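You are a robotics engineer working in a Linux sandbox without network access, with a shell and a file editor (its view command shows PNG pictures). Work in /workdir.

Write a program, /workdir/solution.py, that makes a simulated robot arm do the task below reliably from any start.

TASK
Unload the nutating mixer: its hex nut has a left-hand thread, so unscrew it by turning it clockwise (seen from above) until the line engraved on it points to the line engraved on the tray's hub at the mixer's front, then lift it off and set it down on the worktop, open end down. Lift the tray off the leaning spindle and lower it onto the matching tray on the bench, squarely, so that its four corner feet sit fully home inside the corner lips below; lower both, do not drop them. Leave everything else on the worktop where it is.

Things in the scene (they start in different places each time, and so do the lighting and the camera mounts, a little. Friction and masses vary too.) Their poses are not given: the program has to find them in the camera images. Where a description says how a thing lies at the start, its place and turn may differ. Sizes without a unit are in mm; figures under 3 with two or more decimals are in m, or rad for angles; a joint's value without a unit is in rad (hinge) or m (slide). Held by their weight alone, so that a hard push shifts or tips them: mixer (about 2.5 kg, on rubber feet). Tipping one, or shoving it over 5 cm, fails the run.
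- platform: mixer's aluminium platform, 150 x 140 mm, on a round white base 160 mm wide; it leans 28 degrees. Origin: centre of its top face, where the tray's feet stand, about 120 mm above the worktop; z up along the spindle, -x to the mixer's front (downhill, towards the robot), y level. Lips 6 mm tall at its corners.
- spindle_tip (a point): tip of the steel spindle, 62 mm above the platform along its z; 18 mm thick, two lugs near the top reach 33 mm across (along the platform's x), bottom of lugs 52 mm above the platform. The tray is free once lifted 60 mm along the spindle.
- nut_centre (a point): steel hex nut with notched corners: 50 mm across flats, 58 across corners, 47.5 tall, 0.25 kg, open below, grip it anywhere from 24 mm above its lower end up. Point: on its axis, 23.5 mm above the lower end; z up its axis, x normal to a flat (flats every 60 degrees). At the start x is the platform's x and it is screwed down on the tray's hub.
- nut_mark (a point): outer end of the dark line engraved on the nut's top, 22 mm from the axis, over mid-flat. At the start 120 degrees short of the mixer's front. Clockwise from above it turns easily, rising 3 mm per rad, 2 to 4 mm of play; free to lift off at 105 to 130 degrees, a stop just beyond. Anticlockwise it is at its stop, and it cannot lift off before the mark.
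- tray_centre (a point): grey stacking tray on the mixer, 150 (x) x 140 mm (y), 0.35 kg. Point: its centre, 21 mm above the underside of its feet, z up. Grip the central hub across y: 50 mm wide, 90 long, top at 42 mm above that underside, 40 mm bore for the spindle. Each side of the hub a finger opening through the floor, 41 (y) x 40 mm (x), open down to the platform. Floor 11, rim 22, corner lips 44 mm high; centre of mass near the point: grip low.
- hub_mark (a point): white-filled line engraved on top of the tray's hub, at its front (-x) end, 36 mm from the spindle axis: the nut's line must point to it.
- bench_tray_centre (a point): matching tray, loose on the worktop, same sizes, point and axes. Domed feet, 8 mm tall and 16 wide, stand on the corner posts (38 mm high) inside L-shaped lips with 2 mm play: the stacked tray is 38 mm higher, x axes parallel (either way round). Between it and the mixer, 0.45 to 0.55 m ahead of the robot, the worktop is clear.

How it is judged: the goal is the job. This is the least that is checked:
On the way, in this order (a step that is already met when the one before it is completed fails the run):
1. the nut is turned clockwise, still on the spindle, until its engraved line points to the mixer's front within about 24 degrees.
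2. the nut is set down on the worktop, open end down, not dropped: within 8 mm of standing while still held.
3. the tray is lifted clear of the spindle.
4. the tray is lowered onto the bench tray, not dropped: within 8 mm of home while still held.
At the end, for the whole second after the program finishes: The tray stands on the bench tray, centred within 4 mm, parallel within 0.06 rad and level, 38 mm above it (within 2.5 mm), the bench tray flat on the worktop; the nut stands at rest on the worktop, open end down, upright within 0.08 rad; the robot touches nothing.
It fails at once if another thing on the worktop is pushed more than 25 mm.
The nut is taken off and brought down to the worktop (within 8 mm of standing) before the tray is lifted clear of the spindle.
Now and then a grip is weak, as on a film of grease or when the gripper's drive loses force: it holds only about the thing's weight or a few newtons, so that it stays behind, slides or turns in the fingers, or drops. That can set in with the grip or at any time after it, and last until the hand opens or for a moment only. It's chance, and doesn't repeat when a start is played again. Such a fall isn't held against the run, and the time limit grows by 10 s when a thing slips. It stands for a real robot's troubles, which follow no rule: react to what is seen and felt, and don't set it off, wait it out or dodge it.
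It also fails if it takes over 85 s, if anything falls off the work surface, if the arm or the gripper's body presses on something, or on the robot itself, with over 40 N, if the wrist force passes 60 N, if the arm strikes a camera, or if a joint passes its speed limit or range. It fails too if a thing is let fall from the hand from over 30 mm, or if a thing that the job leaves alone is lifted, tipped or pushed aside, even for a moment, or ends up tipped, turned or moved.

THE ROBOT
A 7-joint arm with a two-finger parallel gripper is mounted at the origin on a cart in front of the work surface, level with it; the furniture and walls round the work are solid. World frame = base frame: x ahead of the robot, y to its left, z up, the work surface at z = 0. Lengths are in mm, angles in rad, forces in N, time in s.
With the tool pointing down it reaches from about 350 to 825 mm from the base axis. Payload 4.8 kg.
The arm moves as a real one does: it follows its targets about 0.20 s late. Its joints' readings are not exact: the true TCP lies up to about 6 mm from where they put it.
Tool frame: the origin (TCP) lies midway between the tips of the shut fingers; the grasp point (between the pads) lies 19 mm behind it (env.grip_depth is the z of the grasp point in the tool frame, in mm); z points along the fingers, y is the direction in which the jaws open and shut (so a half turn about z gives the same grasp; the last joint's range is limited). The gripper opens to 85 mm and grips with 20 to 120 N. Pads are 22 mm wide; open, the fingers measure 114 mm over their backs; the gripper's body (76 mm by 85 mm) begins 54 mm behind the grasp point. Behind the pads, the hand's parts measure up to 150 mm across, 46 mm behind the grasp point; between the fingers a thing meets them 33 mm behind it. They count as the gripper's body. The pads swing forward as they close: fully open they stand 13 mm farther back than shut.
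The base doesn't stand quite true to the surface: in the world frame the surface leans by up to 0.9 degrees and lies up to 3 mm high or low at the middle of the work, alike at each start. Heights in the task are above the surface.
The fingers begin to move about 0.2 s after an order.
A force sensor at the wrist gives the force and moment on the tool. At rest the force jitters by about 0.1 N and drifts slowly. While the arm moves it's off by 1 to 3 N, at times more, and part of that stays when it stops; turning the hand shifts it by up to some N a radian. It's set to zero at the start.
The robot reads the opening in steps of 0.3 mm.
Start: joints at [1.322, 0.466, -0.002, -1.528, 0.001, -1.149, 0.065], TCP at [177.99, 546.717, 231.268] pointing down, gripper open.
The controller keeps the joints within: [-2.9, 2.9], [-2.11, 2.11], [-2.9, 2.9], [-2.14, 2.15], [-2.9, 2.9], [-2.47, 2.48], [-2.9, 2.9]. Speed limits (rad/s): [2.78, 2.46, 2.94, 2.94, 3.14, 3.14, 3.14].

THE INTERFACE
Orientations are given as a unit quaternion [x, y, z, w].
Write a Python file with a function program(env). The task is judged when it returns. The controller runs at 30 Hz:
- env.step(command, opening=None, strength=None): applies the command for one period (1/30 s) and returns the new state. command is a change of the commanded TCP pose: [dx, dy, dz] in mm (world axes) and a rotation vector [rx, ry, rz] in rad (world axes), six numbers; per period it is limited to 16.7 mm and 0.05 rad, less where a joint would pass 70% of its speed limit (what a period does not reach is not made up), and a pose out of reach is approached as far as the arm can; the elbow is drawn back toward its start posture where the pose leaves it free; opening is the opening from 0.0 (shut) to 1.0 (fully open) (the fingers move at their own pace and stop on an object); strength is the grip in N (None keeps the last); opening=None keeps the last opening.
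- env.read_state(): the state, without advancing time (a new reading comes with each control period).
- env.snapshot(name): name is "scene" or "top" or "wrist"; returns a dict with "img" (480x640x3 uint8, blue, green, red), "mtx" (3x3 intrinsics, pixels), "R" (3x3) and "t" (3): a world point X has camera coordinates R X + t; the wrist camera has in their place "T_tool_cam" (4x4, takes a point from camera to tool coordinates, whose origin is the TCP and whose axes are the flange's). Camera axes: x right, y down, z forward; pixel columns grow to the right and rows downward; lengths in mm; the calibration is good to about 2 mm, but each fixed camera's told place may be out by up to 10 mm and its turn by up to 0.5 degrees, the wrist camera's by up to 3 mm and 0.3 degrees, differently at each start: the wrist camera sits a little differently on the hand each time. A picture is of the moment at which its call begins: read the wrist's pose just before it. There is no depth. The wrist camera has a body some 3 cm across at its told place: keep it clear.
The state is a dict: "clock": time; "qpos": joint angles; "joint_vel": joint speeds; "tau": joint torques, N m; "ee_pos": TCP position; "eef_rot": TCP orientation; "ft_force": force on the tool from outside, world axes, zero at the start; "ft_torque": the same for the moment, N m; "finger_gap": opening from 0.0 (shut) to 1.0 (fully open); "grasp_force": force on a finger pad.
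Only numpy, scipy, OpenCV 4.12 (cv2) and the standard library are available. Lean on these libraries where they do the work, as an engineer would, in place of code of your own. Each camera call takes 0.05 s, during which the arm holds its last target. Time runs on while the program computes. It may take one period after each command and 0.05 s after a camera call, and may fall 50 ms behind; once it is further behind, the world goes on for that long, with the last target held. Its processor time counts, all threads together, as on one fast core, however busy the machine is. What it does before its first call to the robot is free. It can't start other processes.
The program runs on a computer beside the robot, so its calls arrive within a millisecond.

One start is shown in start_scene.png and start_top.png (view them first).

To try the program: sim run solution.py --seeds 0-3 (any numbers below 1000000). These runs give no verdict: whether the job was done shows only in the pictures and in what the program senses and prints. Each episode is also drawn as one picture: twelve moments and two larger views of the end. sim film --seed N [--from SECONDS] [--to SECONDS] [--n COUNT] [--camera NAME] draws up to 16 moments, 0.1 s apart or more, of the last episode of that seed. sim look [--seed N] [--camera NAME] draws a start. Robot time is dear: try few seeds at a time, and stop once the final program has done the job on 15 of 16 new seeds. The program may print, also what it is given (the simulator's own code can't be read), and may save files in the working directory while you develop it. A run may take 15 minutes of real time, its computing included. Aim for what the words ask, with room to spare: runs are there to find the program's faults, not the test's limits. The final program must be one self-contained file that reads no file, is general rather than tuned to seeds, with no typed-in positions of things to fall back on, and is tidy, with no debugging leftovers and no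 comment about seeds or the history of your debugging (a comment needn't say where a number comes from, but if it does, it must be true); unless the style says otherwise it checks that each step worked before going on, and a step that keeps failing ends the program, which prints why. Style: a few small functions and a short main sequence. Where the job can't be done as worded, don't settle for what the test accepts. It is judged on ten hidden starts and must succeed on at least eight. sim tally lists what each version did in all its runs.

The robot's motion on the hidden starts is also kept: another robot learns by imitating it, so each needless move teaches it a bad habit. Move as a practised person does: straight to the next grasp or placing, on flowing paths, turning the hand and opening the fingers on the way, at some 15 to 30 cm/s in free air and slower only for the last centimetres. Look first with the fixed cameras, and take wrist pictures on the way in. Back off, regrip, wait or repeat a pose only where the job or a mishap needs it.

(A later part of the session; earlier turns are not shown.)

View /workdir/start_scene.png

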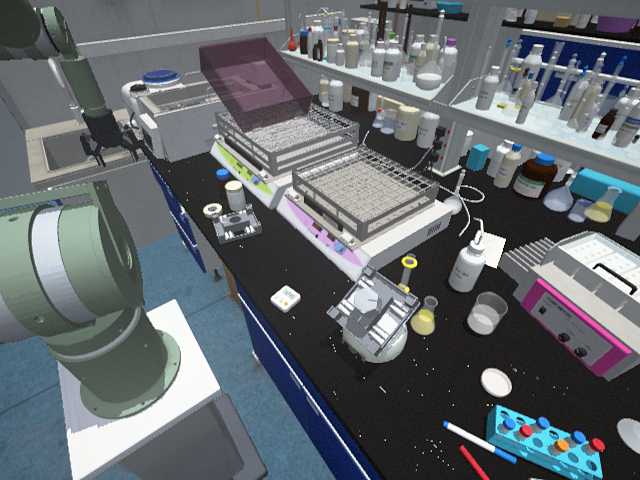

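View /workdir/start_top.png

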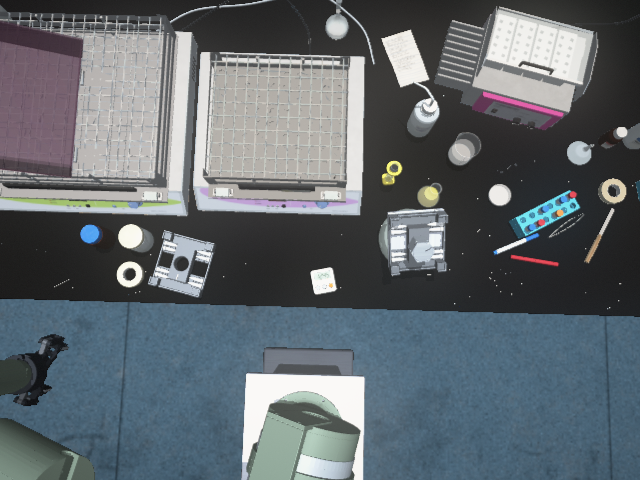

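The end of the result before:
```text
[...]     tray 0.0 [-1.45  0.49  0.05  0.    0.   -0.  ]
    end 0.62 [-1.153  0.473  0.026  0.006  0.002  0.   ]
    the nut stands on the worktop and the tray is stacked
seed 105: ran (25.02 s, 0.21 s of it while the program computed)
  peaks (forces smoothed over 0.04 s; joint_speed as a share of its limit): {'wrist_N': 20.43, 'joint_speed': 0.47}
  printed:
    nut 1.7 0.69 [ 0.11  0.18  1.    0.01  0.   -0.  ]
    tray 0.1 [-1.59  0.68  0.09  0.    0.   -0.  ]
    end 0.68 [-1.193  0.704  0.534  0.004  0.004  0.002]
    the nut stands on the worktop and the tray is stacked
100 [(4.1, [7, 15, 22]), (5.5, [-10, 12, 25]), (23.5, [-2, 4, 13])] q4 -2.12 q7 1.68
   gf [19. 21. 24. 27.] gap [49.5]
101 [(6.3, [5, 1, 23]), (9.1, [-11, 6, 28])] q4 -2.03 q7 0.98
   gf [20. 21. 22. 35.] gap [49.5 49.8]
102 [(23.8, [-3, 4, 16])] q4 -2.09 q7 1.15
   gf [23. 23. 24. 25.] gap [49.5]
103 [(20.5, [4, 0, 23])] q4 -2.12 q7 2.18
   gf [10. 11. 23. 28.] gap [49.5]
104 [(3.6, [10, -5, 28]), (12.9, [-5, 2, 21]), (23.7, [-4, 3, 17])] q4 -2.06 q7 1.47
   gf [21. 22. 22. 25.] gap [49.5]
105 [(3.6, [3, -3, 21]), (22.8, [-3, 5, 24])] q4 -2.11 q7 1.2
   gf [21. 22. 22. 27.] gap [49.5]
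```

```bash
cd /workdir; python3 an.py 103 s 0 99 8|awk '{print}' | cut -c1-200 | sed -n '8,75p'; python3 an.py 100 fs 17 26 4|cut -c1-170
```

View /workdir/a.png

```text
2.33 [471. 280. 236.] err [ 4.1 -5.1  2.2] trim [-0.4  0.2 -0.1] give [0. 0. 0.] F [-0.6  0.1 -0.6] M [-0.03  0.11  0.  ] gap 69.9 gf 0  [-0.21 -1.74 -0.88 -0.48]
2.60 [498. 216. 236.] err [ 3.1 -5.5  2.2] trim [-0.4  0.2 -0.1] give [0. 0. 0.] F [-0.2  1.9 -0.4] M [-0.04  0.15 -0.  ] gap 69.9 gf 0  [-0.23 -1.78 -0.83 -0.6 ]
2.92 [517. 143. 237.] err [  3.2 -11.6   2.4] trim [-0.9  2.  -0.4] give [0. 0. 0.] F [ 0.1 -0.9 -0.6] M [-0.05  0.16  0.  ] gap 69.9 gf 0  [-0.25 -1.82 -0.79 -0.75]
3.18 [525.  82. 237.] err [ 0.4 -4.   1.4] trim [-1.   2.5 -0.5] give [0. 0. 0.] F [-1.  -1.3 -0.7] M [-0.05  0.18 -0.01] gap 69.9 gf 0  [-0.26 -1.85 -0.76 -0.89]
3.45 [525.  13. 238.] err [-0.7 -3.8  1.6] trim [-1.   2.5 -0.5] give [0. 0. 0.] F [ 0.9 -0.7  1. ] M [-0.07  0.19 -0.  ] gap 69.9 gf 0  [-0.27 -1.87 -0.74 -1.07]
3.72 [517. -56. 238.] err [-1.4 -3.9  1.5] trim [-1.   2.5 -0.5] give [0. 0. 0.] F [ 0.6 -0.1 -2.5] M [-0.06  0.23 -0.01] gap 69.9 gf 0  [-0.28 -1.89 -0.74 -1.26]
3.98 [ 500. -124.  239.] err [-0.8 -5.2  1.9] trim [-1.   2.5 -0.5] give [0. 0. 0.] F [-0.1 -0.6 -0.4] M [-0.06  0.25 -0.01] gap 69.9 gf 0  [-0.28 -1.89 -0.75 -1.47]
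4.25 [ 471. -188.  239.] err [-3.6 -4.6  1.5] trim [-1.   2.5 -0.5] give [0. 0. 0.] F [ 0.9 -0.3 -0.1] M [-0.07  0.24 -0.  ] gap 69.9 gf 0  [-0.29 -1.89 -0.79 -1.68]
4.52 [ 432. -244.  239.] err [-8.4 -1.1  0.4] trim [-0.9  2.6 -0.5] give [0. 0. 0.] F [ 0.7 -1.2 -1.3] M [-0.07  0.3  -0.02] gap 69.9 gf 0  [-0.3  -1.89 -0.85 -1.88]
4.83 [ 389. -297.  238.] err [-8.3 -0.8 -0.9] trim [ 1.3  3.7 -0.5] give [0. 0. 0.] F [-0.5 -0.8 -0.1] M [-0.07  0.3  -0.02] gap 69.9 gf 0  [-0.31 -1.88 -0.92 -2.06]
5.15 [ 384. -318.  220.] err [ 0.   3.6 -4.2] trim [ 1.4  3.7 -0.5] give [0. 0. 0.] F [0.9 1.  0.3] M [-0.06  0.29 -0.01] gap 69.9 gf 0  [-0.28 -1.86 -0.92 -2.13]
5.42 [ 400. -325.  192.] err [ 3.7  4.2 -1.8] trim [ 1.4  3.6 -0.4] give [0. 0. 0.] F [ 1.3  2.2 -0.2] M [-0.07  0.32  0.  ] gap 69.9 gf 0  [-0.23 -1.86 -0.87 -2.15]
5.68 [ 412. -324.  170.] err [2.7 2.8 1. ] trim [ 1.3  3.6 -0.5] give [0. 0. 0.] F [0.5 1.8 0.1] M [-0.07  0.31 -0.01] gap 69.9 gf 0  [-0.19 -1.87 -0.82 -2.17]
5.95 [ 416. -322.  161.] err [1.6 3.5 1.6] trim [ 1.2  3.4 -0.5] give [0. 0. 0.] F [1.1 1.7 0.5] M [-0.08  0.29 -0.01] gap 69.9 gf 0  [-0.16 -1.88 -0.79 -2.18]
6.22 [ 417. -322.  159.] err [2.5 4.  0.2] trim [ 0.9  2.7 -0.7] give [0. 0. 0.] F [0.7 1.1 0.7] M [-0.08  0.3  -0.02] gap 69.9 gf 0  [-0.15 -1.89 -0.78 -2.18]
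6.48 [ 416. -322.  157.] err [ 0.9  3.6 -1.9] trim [ 0.5  2.1 -0.6] give [0. 0. 0.] F [ 1.5  1.8 -0. ] M [-0.07  0.3  -0.  ] gap 69.9 gf 0  [-0.13 -1.89 -0.78 -2.17]
6.75 [ 415. -323.  158.] err [ 0.7  2.5 -0.3] trim [ 0.4  1.5 -0.3] give [0. 0. 0.] F [0.7 0.9 0. ] M [-0.07  0.31 -0.01] gap 69.9 gf 0  [-0.12 -1.89 -0.78 -2.17]
7.02 [ 415. -324.  159.] err [0.6 1.7 0.6] trim [ 0.2  1.  -0.3] give [0. 0. 0.] F [ 0.9  0.3 -0.4] M [-0.06  0.3  -0.  ] gap 66.6 gf 0 S [-0.11 -1.9  -0.78 -2.16]
7.28 [ 415. -325.  159.] err [0.5 1.3 0.5] trim [ 0.1  0.6 -0.3] give [0.  0.  0.2] F [2.2 0.3 1.9] M [-0.09 -0.11 -0.06] gap 49.5 gf 24 S [-0.1  -1.9  -0.78 -2.16]
7.55 [ 415. -325.  159.] err [0.4 1.1 0.2] trim [ 0.1  0.5 -0.3] give [0.1 0.  0.2] F [1.5 0.9 0.1] M [-0.05  0.11 -0.02] gap 49.5 gf 12 S [-0.1  -1.9  -0.77 -2.09]
7.82 [ 410. -327.  159.] err [-4.1 -1.  -0.5] trim [ 0.1  0.5 -0.3] give [0.1 0.  0.2] F [ 1.6 -0.9  0.4] M [-0.23  0.1  -0.12] gap 49.5 gf 11 S [-0.12 -1.9  -0.78 -1.92]
8.08 [ 409. -325.  160.] err [-5.   0.7 -0.2] trim [ 0.1  0.5 -0.3] give [ 0.1 -0.   0.2] F [ 0.1 -1.3 -0.5] M [-0.28  0.21 -0.12] gap 49.5 gf 11 S [-0.14 -1.9  -0.78 -1.73]
8.35 [ 408. -325.  160.] err [-5.1  0.7 -0.6] trim [ 0.1  0.5 -0.3] give [ 0.1 -0.   0.2] F [-0.2 -1.5 -0.6] M [-0.24  0.37 -0.09] gap 49.5 gf 12 S [-0.16 -1.89 -0.79 -1.54]
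8.62 [ 408. -325.  161.] err [-5.1  0.9 -0.7] trim [ 0.1  0.5 -0.3] give [ 0.1 -0.   0.2] F [-0.  -0.1 -1.7] M [-0.12  0.38 -0.05] gap 49.5 gf 12 S [-0.18 -1.89 -0.79 -1.35]
8.88 [ 408. -325.  161.] err [-5.1  1.  -0.7] trim [ 0.1  0.5 -0.3] give [ 0.1 -0.   0.2] F [-0.1 -0.3 -1.1] M [-0.16  0.32 -0.04] gap 49.5 gf 12 S [-0.2  -1.88 -0.8  -1.16]
9.15 [ 408. -325.  162.] err [-5.   1.3 -0.6] trim [ 0.2  0.5 -0.3] give [ 0.1 -0.   0.2] F [-0.3  2.3 -0.3] M [0.26 0.18 0.16] gap 49.5 gf 13 S [-0.21 -1.88 -0.81 -0.97]
9.42 [ 408. -325.  163.] err [-4.7  1.9 -0.6] trim [ 0.2  0.5 -0.3] give [0.2 0.2 0.2] F [1.5 4.6 0.2] M [ 0.73 -0.2   0.37] gap 49.5 gf 13 S [-0.22 -1.88 -0.81 -0.77]
9.68 [ 408. -324.  163.] err [-4.3  2.1 -0.5] trim [ 0.2  0.5 -0.3] give [0.4 0.6 0.4] F [3.8 5.5 2.8] M [ 0.84 -0.7   0.4 ] gap 49.5 gf 13 S [-0.23 -1.87 -0.81 -0.58]
9.95 [ 408. -324.  164.] err [-4.   1.9 -0.3] trim [ 0.2  0.5 -0.3] give [0.8 1.2 0.6] F [5.1 5.3 3.3] M [ 0.73 -0.99  0.3 ] gap 49.5 gf 13 S [-0.24 -1.87 -0.82 -0.38]
10.22 [ 409. -324.  165.] err [-3.8  1.5 -0.3] trim [ 0.2  0.5 -0.3] give [1.5 1.6 0.9] F [5.2 3.3 3.8] M [ 0.5  -1.15  0.16] gap 49.5 gf 13 S [-0.25 -1.87 -0.82 -0.19]
10.53 [ 411. -322.  164.] err [-2.2  2.8 -1.3] trim [ 0.4  0.4 -0.3] give [1.8 1.8 1.2] F [-1.7  0.3 -0.7] M [-0.1   0.56  0.01] gap 49.5 gf 11 S [-0.24 -1.87 -0.82 -0.12]
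10.80 [ 409. -324.  170.] err [-1.4  2.  -1.4] trim [ 0.5  0.2 -0.3] give [1.8 1.8 1.1] F [-1.9  0.8 -2.7] M [-0.1   0.57 -0.01] gap 49.5 gf 12 S [-0.22 -1.87 -0.83 -0.1 ]
11.12 [ 406. -327.  184.] err [0.2 0.1 2.8] trim [ 0.6  0.2 -0.3] give [1.8 1.7 1. ] F [ 0.   0.2 -2.8] M [-0.11  0.5  -0.01] gap 49.5 gf 27  [-0.21 -1.87 -0.84 -0.08]
11.38 [ 397. -324.  195.] err [-1.2  3.4 -0.6] trim [ 0.6  0.1 -0.4] give [1.4 1.3 0.8] F [-0.8  1.8 -2.8] M [-0.09  0.49 -0.01] gap 49.5 gf 27  [-0.2  -1.87 -0.87 -0.07]
11.65 [ 392. -297.  209.] err [ 3.5 -5.7  5.8] trim [ 0.5  0.2 -0.4] give [1.1 1.1 0.6] F [-0.1  0.5 -3.5] M [-0.16  0.42 -0.01] gap 49.5 gf 27  [-0.17 -1.88 -0.9  -0.13]
11.92 [ 386. -245.  209.] err [ 4.4 -4.4  5.4] trim [ 0.2  0.6 -0.9] give [0.8 0.8 0.5] F [-0.5  0.6 -3.3] M [-0.16  0.35 -0.02] gap 49.5 gf 27  [-0.13 -1.94 -0.91 -0.19]
12.18 [ 382. -195.  208.] err [ 7.1 -4.6  4.5] trim [-0.1  0.9 -1.2] give [0.7 0.6 0.4] F [-0.6  1.1 -2.2] M [-0.12  0.27 -0.01] gap 49.5 gf 27  [-0.09 -1.99 -0.91 -0.23]
12.45 [ 405. -165.  180.] err [ 4.1 -2.4  7.2] trim [-1.4  1.6 -2.1] give [0.5 0.5 0.3] F [ 1.6  2.  -0.9] M [-0.12  0.18 -0.  ] gap 49.5 gf 27  [-0.02 -1.99 -0.86 -0.25]
12.72 [ 444. -144.  126.] err [-1.6 -1.   2. ] trim [-1.4  1.6 -2.2] give [0.4 0.4 0.2] F [ 0.3  1.1 -2.8] M [-0.1   0.06 -0.02] gap 49.5 gf 27  [ 0.03 -1.95 -0.8  -0.27]
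13.03 [ 489. -124.   76.] err [-2.1 -0.6  0.1] trim [-1.6  1.5 -2. ] give [0.3 0.3 0.2] F [ 0.3  0.6 -3. ] M [-0.03 -0.03 -0.01] gap 49.5 gf 27  [ 0.06 -1.87 -0.76 -0.29]
13.35 [ 506. -113.   43.] err [-2.1  2.8 -3. ] trim [-1.6  1.5 -2. ] give [0.3 0.3 0.2] F [-0.5  0.  -0.3] M [ 0.04 -0.02 -0.02] gap 49.5 gf 27 S [ 0.06 -1.83 -0.73 -0.3 ]
13.62 [ 508. -115.   29.] err [-0.9  0.8  0.7] trim [-1.5  1.4 -2. ] give [0.3 0.3 0.2] F [-0.4 -0.3 -0.7] M [-0.01 -0.03 -0.02] gap 49.5 gf 27 S [ 0.05 -1.83 -0.7  -0.3 ]
13.88 [ 507. -115.   20.] err [-1.5  0.8 -1.2] trim [-1.3  1.3 -2. ] give [0.3 0.3 0.2] F [-0.5 -1.2 -0.4] M [-0.   -0.04 -0.01] gap 49.5 gf 27 S [ 0.04 -1.82 -0.69 -0.31]
14.15 [ 508. -115.   17.] err [-0.6  1.3 -0.7] trim [-1.1  1.1 -2. ] give [0.3 0.3 0.2] F [-0.3 -1.3 -0.7] M [ 0.   -0.02 -0.03] gap 49.5 gf 27 S [ 0.03 -1.82 -0.69 -0.31]
14.42 [ 508. -115.   13.] err [-1.   1.4 -1.3] trim [-1.   0.8 -2. ] give [0.3 0.3 0.2] F [-0.3 -0.6 -0.3] M [-0.   -0.04 -0.01] gap 49.5 gf 27 S [ 0.02 -1.82 -0.68 -0.32]
14.68 [ 508. -115.   13.] err [-0.7  1.1 -1.3] trim [-0.7  0.5 -2. ] give [0.3 0.3 0.2] F [-0.1 -0.6 -0.4] M [-0.   -0.03 -0.01] gap 49.5 gf 27 S [ 0.02 -1.81 -0.68 -0.33]
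14.95 [ 508. -115.   12.] err [-0.4  0.8 -1.2] trim [-0.6  0.2 -2. ] give [0.3 0.3 0.2] F [-0.2 -1.1 -0.5] M [-0.01 -0.04 -0.02] gap 49.5 gf 27 S [ 0.01 -1.81 -0.68 -0.33]
15.22 [ 508. -115.   11.] err [-0.4  0.6 -1.4] trim [-0.5  0.  -2. ] give [0.3 0.3 0.2] F [-0.5 -0.9 -0.4] M [-0.   -0.03 -0.01] gap 49.5 gf 27 S [ 0.01 -1.81 -0.68 -0.34]
15.48 [ 508. -116.   11.] err [-0.2  0.4 -1.3] trim [-0.4 -0.1 -2. ] give [0.3 0.3 0.2] F [-0.7 -1.  -0.5] M [-0.01 -0.02 -0.03] gap 49.5 gf 27 S [ 0.   -1.8  -0.68 -0.34]
15.75 [ 509. -116.   10.] err [-0.2  0.2 -1.4] trim [-0.3 -0.2 -2. ] give [0.3 0.3 0.2] F [-0.1 -1.1 -0.6] M [-0.01 -0.03 -0.01] gap 49.5 gf 27 S [-0.   -1.8  -0.68 -0.35]
16.02 [ 509. -116.   10.] err [ 0.1  0.  -0.9] trim [-0.3 -0.3 -1.8] give [0. 0. 0.] F [-0.7 -0.9  3.8] M [-0.01  0.22 -0.03] gap 49.5 gf 28  [-0.01 -1.8  -0.68 -0.35]
16.28 [ 509. -116.   10.] err [ 0.6 -0.  -0.9] trim [-0.4 -0.3 -1.4] give [0. 0. 0.] F [ 0.  -0.9  1.7] M [-0.01 -0.02 -0.02] gap 69.9 gf 0  [-0.01 -1.8  -0.68 -0.35]
16.60 [ 506. -116.   28.] err [-2.5  0.3  3.6] trim [-0.4 -0.3 -1.2] give [0. 0. 0.] F [-0.4 -0.5  1. ] M [ 0.01 -0.   -0.01] gap 69.9 gf 0  [-0.02 -1.79 -0.73 -0.36]
16.87 [ 511. -117.   64.] err [ 3.  -0.6  4.9] trim [-0.4 -0.3 -1.3] give [0. 0. 0.] F [-1.  -0.1  1.1] M [-0.01 -0.06 -0.01] gap 69.9 gf 0  [-0.02 -1.79 -0.77 -0.37]
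17.13 [ 479. -131.  105.] err [4.2 1.2 3.6] trim [-0.4 -0.3 -1.4] give [0. 0. 0.] F [-1.   0.2  0.3] M [ 0.01  0.03 -0.01] gap 69.9 gf 0  [-0.05 -1.87 -0.78 -0.46]
17.40 [ 435. -153.  156.] err [ 6.7 -0.6  7.5] trim [-0.8 -0.3 -1.7] give [0. 0. 0.] F [-1.3 -0.7  1.2] M [-0.    0.07 -0.02] gap 69.9 gf 0  [-0.08 -1.97 -0.79 -0.58]
17.67 [ 395. -177.  199.] err [10.9 -3.6  5.9] trim [-1.7 -0.1 -2.6] give [0. 0. 0.] F [-0.  -0.4  1.3] M [ 0.03  0.15 -0.  ] gap 69.9 gf 0  [-0.13 -2.02 -0.82 -0.75]
17.93 [ 387. -223.  205.] err [0.4 4.1 4.4] trim [-2.9  0.2 -3.3] give [0. 0. 0.] F [-0.7 -0.1  1.2] M [0.   0.19 0.  ] gap 69.9 gf 0  [-0.15 -2.01 -0.81 -1.07]
18.25 [ 392. -299.  199.] err [-3.  -3.3  0.9] trim [-2.8  1.1 -3.4] give [0. 0. 0.] F [-1.4 -0.6  1.3] M [-0.07  0.28 -0.01] gap 69.9 gf 0  [-0.13 -1.93 -0.82 -1.45]
18.57 [ 401. -325.  182.] err [-0.2  3.2 -3.1] trim [-2.8  1.1 -3.4] give [0. 0. 0.] F [ 0.2 -1.   1.7] M [-0.09  0.32 -0.02] gap 69.9 gf 0  [-0.09 -1.91 -0.81 -1.6 ]
18.83 [ 417. -326.  157.] err [ 2.4 -0.6  0. ] trim [-2.8  1.1 -3.4] give [0. 0. 0.] F [0.2 0.4 1.4] M [-0.07  0.29 -0.  ] gap 69.9 gf 0  [-0.06 -1.91 -0.75 -1.63]
19.10 [ 425. -320.  129.] err [-2.6  2.4 -4. ] trim [-2.8  1.  -3.4] give [0. 0. 0.] F [-0.4  0.7  0.4] M [-0.07  0.3  -0.  ] gap 69.9 gf 0  [-0.04 -1.92 -0.7  -1.64]
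19.37 [ 430. -320.  121.] err [-2.6  1.1 -1.4] trim [-2.6  0.9 -3.1] give [0. 0. 0.] F [-0.1  1.1  1. ] M [-0.07  0.32 -0.01] gap 69.9 gf 0  [-0.02 -1.93 -0.68 -1.65]
19.63 [ 431. -320.  120.] err [-1.9  1.  -1.5] trim [-1.8  0.6 -2.7] give [0. 0. 0.] F [0.  0.6 1.1] M [-0.06  0.32 -0.02] gap 69.9 gf 0  [-0.02 -1.93 -0.67 -1.65]
19.90 [ 433. -319.  120.] err [-0.7  1.6 -1.5] trim [-1.3  0.1 -2.5] give [0. 0. 0.] F [ 0.1 -0.1  0.2] M [-0.07  0.32 -0.01] gap 69.9 gf 0 S [-0.01 -1.93 -0.67 -1.65]
20.17 [ 432. -320.  119.] err [-1.1  1.2 -1.8] trim [-1.  -0.3 -2.5] give [-0.1  0.   0.4] F [-2.1  0.3 11.9] M [ 0.16 -0.38 -0.  ] gap 49.5 gf 25 S [-0.01 -1.93 -0.67 -1.64]
20.43 [ 432. -320.  119.] err [-1.3  1.1 -3.4] trim [-0.7 -0.7 -2.5] give [-0.2  0.1  2.1] F [ 2.6  0.2 23.3] M [ 0.11 -2.13  0.03] gap 49.5 gf 26 S [-0.01 -1.93 -0.67 -1.64]
20.70 [ 430. -319.  122.] err [-2.6  2.  -7.7] trim [-0.3 -0.9 -2.5] give [0.3 0.2 3. ] F [ 0.2  0.2 -3.4] M [-0.13  0.6  -0.01] gap 49.5 gf 23 S [-0.01 -1.93 -0.68 -1.62]
11 17.96 TRAY 0.52 151 [443.4 260.3 130.3 -15.6 -26.   -0.1] d [ 0.1 -0.3  0.2  0.1  1.6 -0.1]
11 17.96 TRAY 0.47 137 [444.7 260.  130.  -15.7 -27.8  -0.1] d [-0.3 -0.1 -1.1 -0.4 -0.1 -0.2]
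12 20.81 TRAY 0.53 157 [ 551.9 -227.1  113.2   13.8   -3.9   -0.8] d [ 0.2  0.1 -0.7  0.1 -1.2 -0. ]
12 20.81 TRAY 0.53 157 [ 551.9 -227.1  113.2   13.8   -3.9   -0.8] d [ 0.2  0.1 -0.7  0.1 -1.2 -0. ]
12 20.81 TRAY 0.54 162 [ 626.4 -295.7   -9.6   16.4    1.1   -0.4] d [ 0.9  0.3 -2.7 -0.7  0.9 -0.2]
13 21.32 TRAY 0.59 174 [ 593.1 -301.5   86.7   16.4   -1.4   -0.6] d [ 0.   0.  -0.2  0.  -0.2  0.1]
13 21.32 TRAY 0.5 103 [ 625.4 -292.3  -10.7   16.3    1.3   -0.6] d [-1.   3.4 -1.  -0.2  0.2 -0.1]
13 21.32 TRAY 0.58 115 [ 625.  -291.3   -9.1   16.4    0.9    0.2] d [-1.4  4.4  0.5  0.6  0.   0.1]
14 21.44 TRAY 0.59 177 [ 597.  -301.1   77.1   16.6   -0.7   -0.4] d [-0.  -0.   0.  -0.   0.1  0. ]
14 21.44 TRAY 0.56 106 [ 625.9 -292.5  -14.4   16.4    1.    -0.3] d [-0.5  3.2 -4.8  0.1 -0.1  0. ]
14 21.44 TRAY 0.58 112 [ 624.9 -290.9   -9.7   16.4    1.1   -0.4] d [-1.5  4.7 -0.   0.   0.   0. ]
15 21.96 TRAY 0.58 174 [ 612.3 -300.3   51.6   16.2    1.    -0.4] d [-0. -0.  0.  0.  0. -0.]
15 21.96 TRAY 0.66 84 [ 625.6 -292.3  -14.    16.3    0.7   -0.1] d [-0.8  3.3 -4.4  0.4 -0.3 -0.1]
15 21.96 TRAY 0.7 88 [ 624.5 -288.8  -13.8   16.3    0.6   -0.4] d [-1.9  6.9 -4.2  0.1 -0.4 -0. ]
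16 22.04 TRAY 0.57 174 [ 614.8 -298.9   48.1   16.3    1.2   -0.3] d [-0. -0. -0. -0.  0.  0.]
16 22.04 TRAY 0.67 80 [ 625.5 -292.4  -13.9   16.4    0.7   -0. ] d [-0.9  3.3 -4.2  0.5 -0.3 -0. ]
16 22.04 TRAY 0.7 84 [ 625.1 -291.    -9.    16.3    0.6   -0.3] d [-1.3  4.7  0.6  0.2 -0.4 -0. ]
17 24.39 TRAY 0.64 315 [ 625.4 -293.3   30.1   16.2    0.9    0.6] d [-1.6  1.9  1.7  1.1  0.1 -0.1]
17.12 [445. 260. 120.] err [-1.1 -1.  -1.2] trim [-1.2 -1.2 -1.9] give [-0.2  0.   0.4] F [-4.   0.5  5.8] M [-0.26  0.55 -0.16] gap 49.5 gf 22 S [-0.51 -2.09 -0.34  1.61
17.26 [445. 260. 120.] err [-1.1 -0.9 -1.2] trim [-1.1 -1.2 -1.9] give [-0.3  0.   0.5] F [ 0.  -0.3 -1.3] M [-0.09  0.43 -0.07] gap 49.5 gf 21 S [-0.52 -2.09 -0.34  1.6 
17.39 [445. 261. 121.] err [-0.9 -0.1 -1.3] trim [-1.1 -1.1 -1.9] give [-0.3  0.   0.4] F [-0.7  0.  -4.1] M [ 0.17  0.67 -0.01] gap 49.5 gf 21 S [-0.52 -2.09 -0.34  1.59
17.52 [445. 261. 122.] err [-0.9  0.4 -2.1] trim [-1.  -1.2 -1.9] give [-0.3  0.   0.3] F [-0.5  0.4 -4. ] M [0.18 0.64 0.  ] gap 49.5 gf 21 S [-0.53 -2.08 -0.34  1.58]
17.66 [444. 260. 124.] err [-1.4 -1.3 -3.1] trim [-1.  -1.2 -1.9] give [-0.3  0.   0.1] F [ 0.  -0.4 -4. ] M [ 0.16  0.64 -0.01] gap 49.5 gf 21 S [-0.53 -2.08 -0.35  1.57
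17.79 [442. 260. 128.] err [-1.3 -1.1 -2.3] trim [-0.9 -1.1 -1.9] give [-0.3  0.   0. ] F [-0.2  0.8 -3.3] M [ 0.18  0.65 -0.01] gap 49.5 gf 21 S [-0.53 -2.08 -0.37  1.56
17.93 [440. 262. 134.] err [-1.2 -0.4 -0.4] trim [-0.9 -1.1 -1.9] give [-0.4  0.  -0.1] F [-0.5  0.4 -4.1] M [0.19 0.64 0.  ] gap 49.5 gf 21 S [-0.54 -2.08 -0.38  1.56]
18.11 [435. 263. 143.] err [-2.5  0.2  2.7] trim [-0.9 -1.1 -1.9] give [-0.4  0.  -0.2] F [-0.5  0.4 -3.6] M [0.19 0.64 0.  ] gap 49.5 gf 21 S [-0.55 -2.07 -0.41  1.55]
18.24 [432. 263. 150.] err [-1.9 -0.6  0.8] trim [-0.8 -1.1 -1.9] give [-0.4  0.  -0.3] F [-0.1 -0.6 -4.2] M [ 0.16  0.65 -0.01] gap 49.5 gf 21 S [-0.55 -2.07 -0.43  1.55
18.38 [426. 264. 160.] err [-2.  -1.2  0.3] trim [-0.8 -1.1 -1.9] give [-0.4  0.  -0.4] F [-0.6 -0.4 -5. ] M [ 0.17  0.66 -0.01] gap 49.5 gf 21  [-0.56 -2.07 -0.46  1.54]
18.51 [419. 266. 174.] err [-1.5 -0.9  0.1] trim [-0.8 -1.1 -1.9] give [-0.3  0.  -0.4] F [-0.5  0.3 -4.7] M [0.21 0.64 0.01] gap 49.5 gf 21  [-0.56 -2.06 -0.51  1.54]
18.64 [415. 266. 187.] err [1.3 0.8 0.7] trim [-0.8 -1.1 -1.9] give [-0.3  0.  -0.3] F [-0.6  3.  -3.2] M [0.37 0.63 0.11] gap 49.5 gf 21  [-0.56 -2.06 -0.53  1.49]
18.77 [410. 247. 194.] err [2.6 3.1 3. ] trim [-0.8 -1.1 -1.9] give [-0.3  0.  -0.3] F [-1.6  0.4 -3.2] M [ 0.13  0.54 -0.  ] gap 49.5 gf 21  [-0.56 -2.09 -0.54  1.36]
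18.91 [401. 215. 195.] err [1.  5.  3.8] trim [-0.8 -1.1 -1.9] give [-0.2  0.  -0.2] F [-1.8  0.7 -3.3] M [0.11 0.59 0.  ] gap 49.5 gf 21  [-0.58 -2.11 -0.54  1.14]
19.04 [396. 180. 197.] err [2.8 3.6 5.1] trim [-0.8 -1.1 -1.9] give [-0.2  0.  -0.2] F [-0.7 -0.8 -3. ] M [ 0.03  0.46 -0.01] gap 49.5 gf 21  [-0.61 -2.12 -0.56  0.89]
19.18 [391. 146. 197.] err [5.5 3.3 4.6] trim [-0.8 -1.1 -1.9] give [-0.2  0.  -0.2] F [-0.7  0.9 -4. ] M [ 0.03  0.48 -0.01] gap 49.5 gf 21  [-0.61 -2.12 -0.59  0.65]
19.31 [392. 114. 195.] err [7.5 1.  3.7] trim [-1.1 -1.2 -2.1] give [-0.2  0.  -0.2] F [-1.2 -0.6 -2.8] M [0.02 0.38 0.  ] gap 49.5 gf 21  [-0.59 -2.12 -0.61  0.45]
19.44 [397.  84. 188.] err [ 1.9 -1.1  2.3] trim [-1.1 -1.2 -2.1] give [-0.1  0.  -0.2] F [-1.2  0.3 -4.1] M [ 0.    0.43 -0.01] gap 49.5 gf 21  [-0.56 -2.12 -0.62  0.26]
19.57 [411.  54. 183.] err [ 1.2 -0.6  3.7] trim [-1.1 -1.2 -2.1] give [-0.1  0.  -0.1] F [ 0.4 -0.3 -5. ] M [ 0.01  0.32 -0.  ] gap 49.5 gf 21  [-0.52 -2.09 -0.63  0.09]
19.71 [426.  23. 176.] err [ 1.2 -1.   3.6] trim [-1.1 -1.2 -2.1] give [-0.1  0.  -0.1] F [-0.4  0.2 -3.8] M [ 0.    0.31 -0.  ] gap 49.5 gf 21  [-0.48 -2.06 -0.64 -0.08]
19.84 [440.  -8. 169.] err [ 0.9 -1.3  3.3] trim [-1.1 -1.2 -2.1] give [-0.1  0.  -0.1] F [-0.7 -0.6 -2.4] M [ 0.01  0.29 -0.01] gap 49.5 gf 21  [-0.44 -2.02 -0.66 -0.22]
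19.98 [455. -39. 162.] err [ 1.1 -1.5  3.7] trim [-1.1 -1.2 -2.1] give [-0.1  0.  -0.1] F [-0.2 -0.4 -1.4] M [-0.01  0.24 -0.  ] gap 49.5 gf 21  [-0.41 -1.98 -0.68 -0.34]
20.11 [470. -69. 156.] err [ 1.3 -1.6  4. ] trim [-1.1 -1.2 -2.1] give [-0.1  0.  -0.1] F [-1.   1.4 -3.3] M [0.   0.24 0.  ] gap 49.5 gf 21  [-0.37 -1.93 -0.7  -0.45]
20.24 [ 485. -100.  149.] err [ 1.4 -1.6  4.2] trim [-1.1 -1.2 -2.1] give [-0.1  0.  -0.1] F [-0.5  0.2 -3.5] M [-0.01  0.21  0.  ] gap 49.5 gf 21  [-0.34 -1.87 -0.73 -0.
20.38 [ 501. -129.  142.] err [ 1.7 -0.3  4.3] trim [-1.1 -1.2 -2.1] give [-0.1  0.  -0.1] F [-0.1 -0.6 -3.8] M [-0.02  0.2  -0.  ] gap 49.5 gf 21  [-0.3  -1.81 -0.76 -0.
20.51 [ 516. -159.  136.] err [2.3 0.9 4.5] trim [-1.1 -1.2 -2.2] give [-0.1  0.  -0.1] F [-0.6 -0.  -4.1] M [-0.01  0.18 -0.01] gap 49.5 gf 21  [-0.27 -1.75 -0.79 -0.65]
20.64 [ 531. -189.  129.] err [2.4 0.8 4.8] trim [-1.2 -1.2 -2.2] give [-0.   0.  -0.1] F [-0.7 -0.2 -4. ] M [-0.    0.16 -0.01] gap 49.5 gf 21  [-0.23 -1.67 -0.83 -0.7 ]
20.77 [ 546. -220.  123.] err [2.6 0.8 5.1] trim [-1.2 -1.2 -2.2] give [-0.  0. -0.] F [-0.1  0.2 -4.4] M [-0.01  0.13 -0.  ] gap 49.5 gf 21  [-0.2  -1.6  -0.87 -0.73]
20.96 [ 566. -259.  113.] err [ 7.5 -8.2  2.5] trim [-1.5 -0.7 -2.3] give [-0.  0. -0.] F [-0.5  0.3 -3.8] M [-0.09  0.03 -0.01] gap 49.5 gf 21  [-0.16 -1.49 -0.92 -0.77]
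21.09 [ 575. -281.  107.] err [2.4 0.5 3.3] trim [-1.8 -0.5 -2.4] give [-0.  0. -0.] F [-0.6 -0.7 -4.5] M [-0.05  0.11  0.01] gap 49.5 gf 21  [-0.13 -1.43 -0.95 -0.79]
21.23 [ 586. -297.  101.] err [1.7 5.3 4.2] trim [-1.8 -0.5 -2.4] give [-0.  0. -0.] F [-1.1 -1.7 -3. ] M [-0.11  0.03 -0.01] gap 49.5 gf 21  [-0.11 -1.37 -0.98 -0.79]
21.41 [ 594. -302.   88.] err [ 2.8  3.8 -1.6] trim [-1.8 -0.5 -2.4] give [-0.  0. -0.] F [-0.6  0.8 -4.8] M [-0.02  0.03 -0.  ] gap 49.5 gf 21  [-0.09 -1.34 -0.99 -0.77]
21.59 [ 599. -301.   76.] err [ 1.2  2.6 -5. ] trim [-1.8 -0.6 -2.3] give [-0.  0. -0.] F [-0.5  0.1 -3.5] M [-0.    0.03  0.  ] gap 49.5 gf 21  [-0.08 -1.32 -0.99 -0.75]
21.73 [ 602. -302.   71.] err [-1.  -0.3 -1.5] trim [-1.8 -0.6 -2.2] give [-0.  0. -0.] F [-0.6 -0.1 -3.1] M [-0.01  0.05  0.  ] gap 49.5 gf 21  [-0.07 -1.3  -0.99 -0.74]
21.86 [ 607. -302.   65.] err [-1.2 -1.7 -0.4] trim [-1.8 -0.6 -2.2] give [-0.  0. -0.] F [-0.5  0.1 -3.8] M [-0.   -0.01  0.01] gap 49.5 gf 21  [-0.06 -1.29 -1.   -0.72]
22.04 [ 613. -299.   56.] err [-0.1 -0.4 -4.3] trim [-1.8 -0.5 -2.2] give [-0.  0. -0.] F [ 0.1 -0.5 -3.8] M [ 0.01 -0.02  0.  ] gap 49.5 gf 21  [-0.05 -1.28 -1.   -0.7 ]
22.23 [ 618. -297.   52.] err [-0.5 -0.  -3.6] trim [-1.8 -0.6 -2.2] give [-0.  0. -0.] F [-1.   0.5 -0.5] M [ 0.01  0.01 -0.  ] gap 49.5 gf 21 S [-0.04 -1.27 -1.   -0.69
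22.36 [ 621. -296.   51.] err [-1.9 -0.2 -0.9] trim [-1.7 -0.5 -2.2] give [-0.  0. -0.] F [-0.2 -0.3  0.2] M [ 0.   -0.01 -0.  ] gap 49.5 gf 21 S [-0.03 -1.26 -1.   -0.69
22.49 [ 623. -294.   48.] err [-2.8  1.8 -0.8] trim [-1.6 -0.6 -2.2] give [-0.  0. -0.] F [-1.   0.5 -1. ] M [ 0.05  0.09 -0.01] gap 49.5 gf 21 S [-0.03 -1.26 -1.   -0.68
22.62 [ 625. -293.   45.] err [-0.2  2.6 -1.2] trim [-1.4 -0.7 -2.2] give [-0.  0. -0.] F [-0.4  1.   0.3] M [ 0.02 -0.02 -0.  ] gap 49.5 gf 21 S [-0.02 -1.26 -0.99 -0.68
22.76 [ 627. -295.   44.] err [ 1.3  0.8 -0.3] trim [-1.5 -0.9 -2.2] give [-0.  0. -0.] F [-0.8 -0.1  0.5] M [ 0.01  0.01 -0.  ] gap 49.5 gf 21 S [-0.01 -1.26 -0.99 -0.67
22.89 [ 628. -297.   44.] err [ 2.4 -1.4  1. ] trim [-1.6 -0.9 -2.2] give [-0.  0. -0.] F [-0.   0.6  0.5] M [ 0.   -0.01 -0.01] gap 49.5 gf 21 S [-0.01 -1.26 -0.98 -0.67
23.02 [ 627. -297.   42.] err [ 1.2 -1.5  0.6] trim [-1.8 -0.8 -2.2] give [-0.  0. -0.] F [-0.4  0.7  0.4] M [ 0.01  0.01 -0.  ] gap 49.5 gf 21 S [-0.   -1.26 -0.98 -0.67
23.16 [ 625. -296.   39.] err [-0.9 -0.6 -0.9] trim [-1.9 -0.7 -2.2] give [-0.  0. -0.] F [-0.9  1.9  2.1] M [ 0.18 -0.11  0.09] gap 49.5 gf 22 S [ 0.   -1.27 -0.98 -0.66
23.29 [ 624. -296.   38.] err [-1.4 -0.1 -1.6] trim [-1.7 -0.6 -2.2] give [-0.  0. -0.] F [-1.4  2.6  5.9] M [0.48 0.02 0.05] gap 49.5 gf 22 S [ 0.   -1.27 -0.98 -0.66]
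23.43 [ 624. -296.   37.] err [-1.5 -0.1 -1.8] trim [-1.5 -0.6 -2. ] give [0. 0. 0.] F [-2.7  4.2 16.2] M [ 1.06  0.31 -0.02] gap 49.5 gf 20  [ 0.01 -1.27 -0.98 -0.66]
23.56 [ 624. -295.   37.] err [-1.8 -0.1 -2.8] trim [-1.3 -0.6 -1.7] give [0. 0. 0.] F [-0.5  0.5  4.3] M [ 0.01 -0.01 -0.  ] gap 57.9 gf 0  [ 0.01 -1.27 -0.98 -0.66]
23.69 [ 623. -295.   36.] err [-2.4  0.1 -3.7] trim [-1.1 -0.6 -1.3] give [0. 0. 0.] F [-0.7 -0.1  3.9] M [ 0.   -0.01 -0.  ] gap 69.9 gf 0  [ 0.02 -1.28 -0.98 -0.65]
23.82 [ 624. -295.   37.] err [-1.6  0.1 -3.4] trim [-0.7 -0.6 -0.8] give [0. 0. 0.] F [-0.4  0.6  3.2] M [ 0.01 -0.   -0.  ] gap 69.9 gf 0  [ 0.02 -1.28 -0.98 -0.65]
23.96 [ 623. -294.   47.] err [-3.1  0.9 -2.4] trim [-0.7 -0.6 -0.6] give [0. 0. 0.] F [0.2 1.2 2.8] M [ 0.01 -0.    0.  ] gap 69.9 gf 0  [ 0.02 -1.28 -0.99 -0.65]
24.09 [ 621. -293.   65.] err [-4.7  1.6 -1.1] trim [-0.6 -0.6 -0.6] give [0. 0. 0.] F [0.3 0.7 3.7] M [ 0.02  0.02 -0.  ] gap 69.9 gf 0  [ 0.03 -1.28 -1.02 -0.65]
24.23 [ 625. -295.   86.] err [-1.5  0.3  3. ] trim [-0.6 -0.6 -0.6] give [0. 0. 0.] F [-0.7 -0.2  4.8] M [ 0.01 -0.01  0.  ] gap 69.9 gf 0  [ 0.03 -1.26 -1.05 -0.64]
24.36 [ 627. -295.  102.] err [ 0.8 -0.7  2.9] trim [-0.6 -0.6 -0.7] give [0. 0. 0.] F [-0.5 -0.3  4.7] M [ 0.   -0.01 -0.01] gap 69.9 gf 0  [ 0.04 -1.25 -1.08 -0.64]
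```

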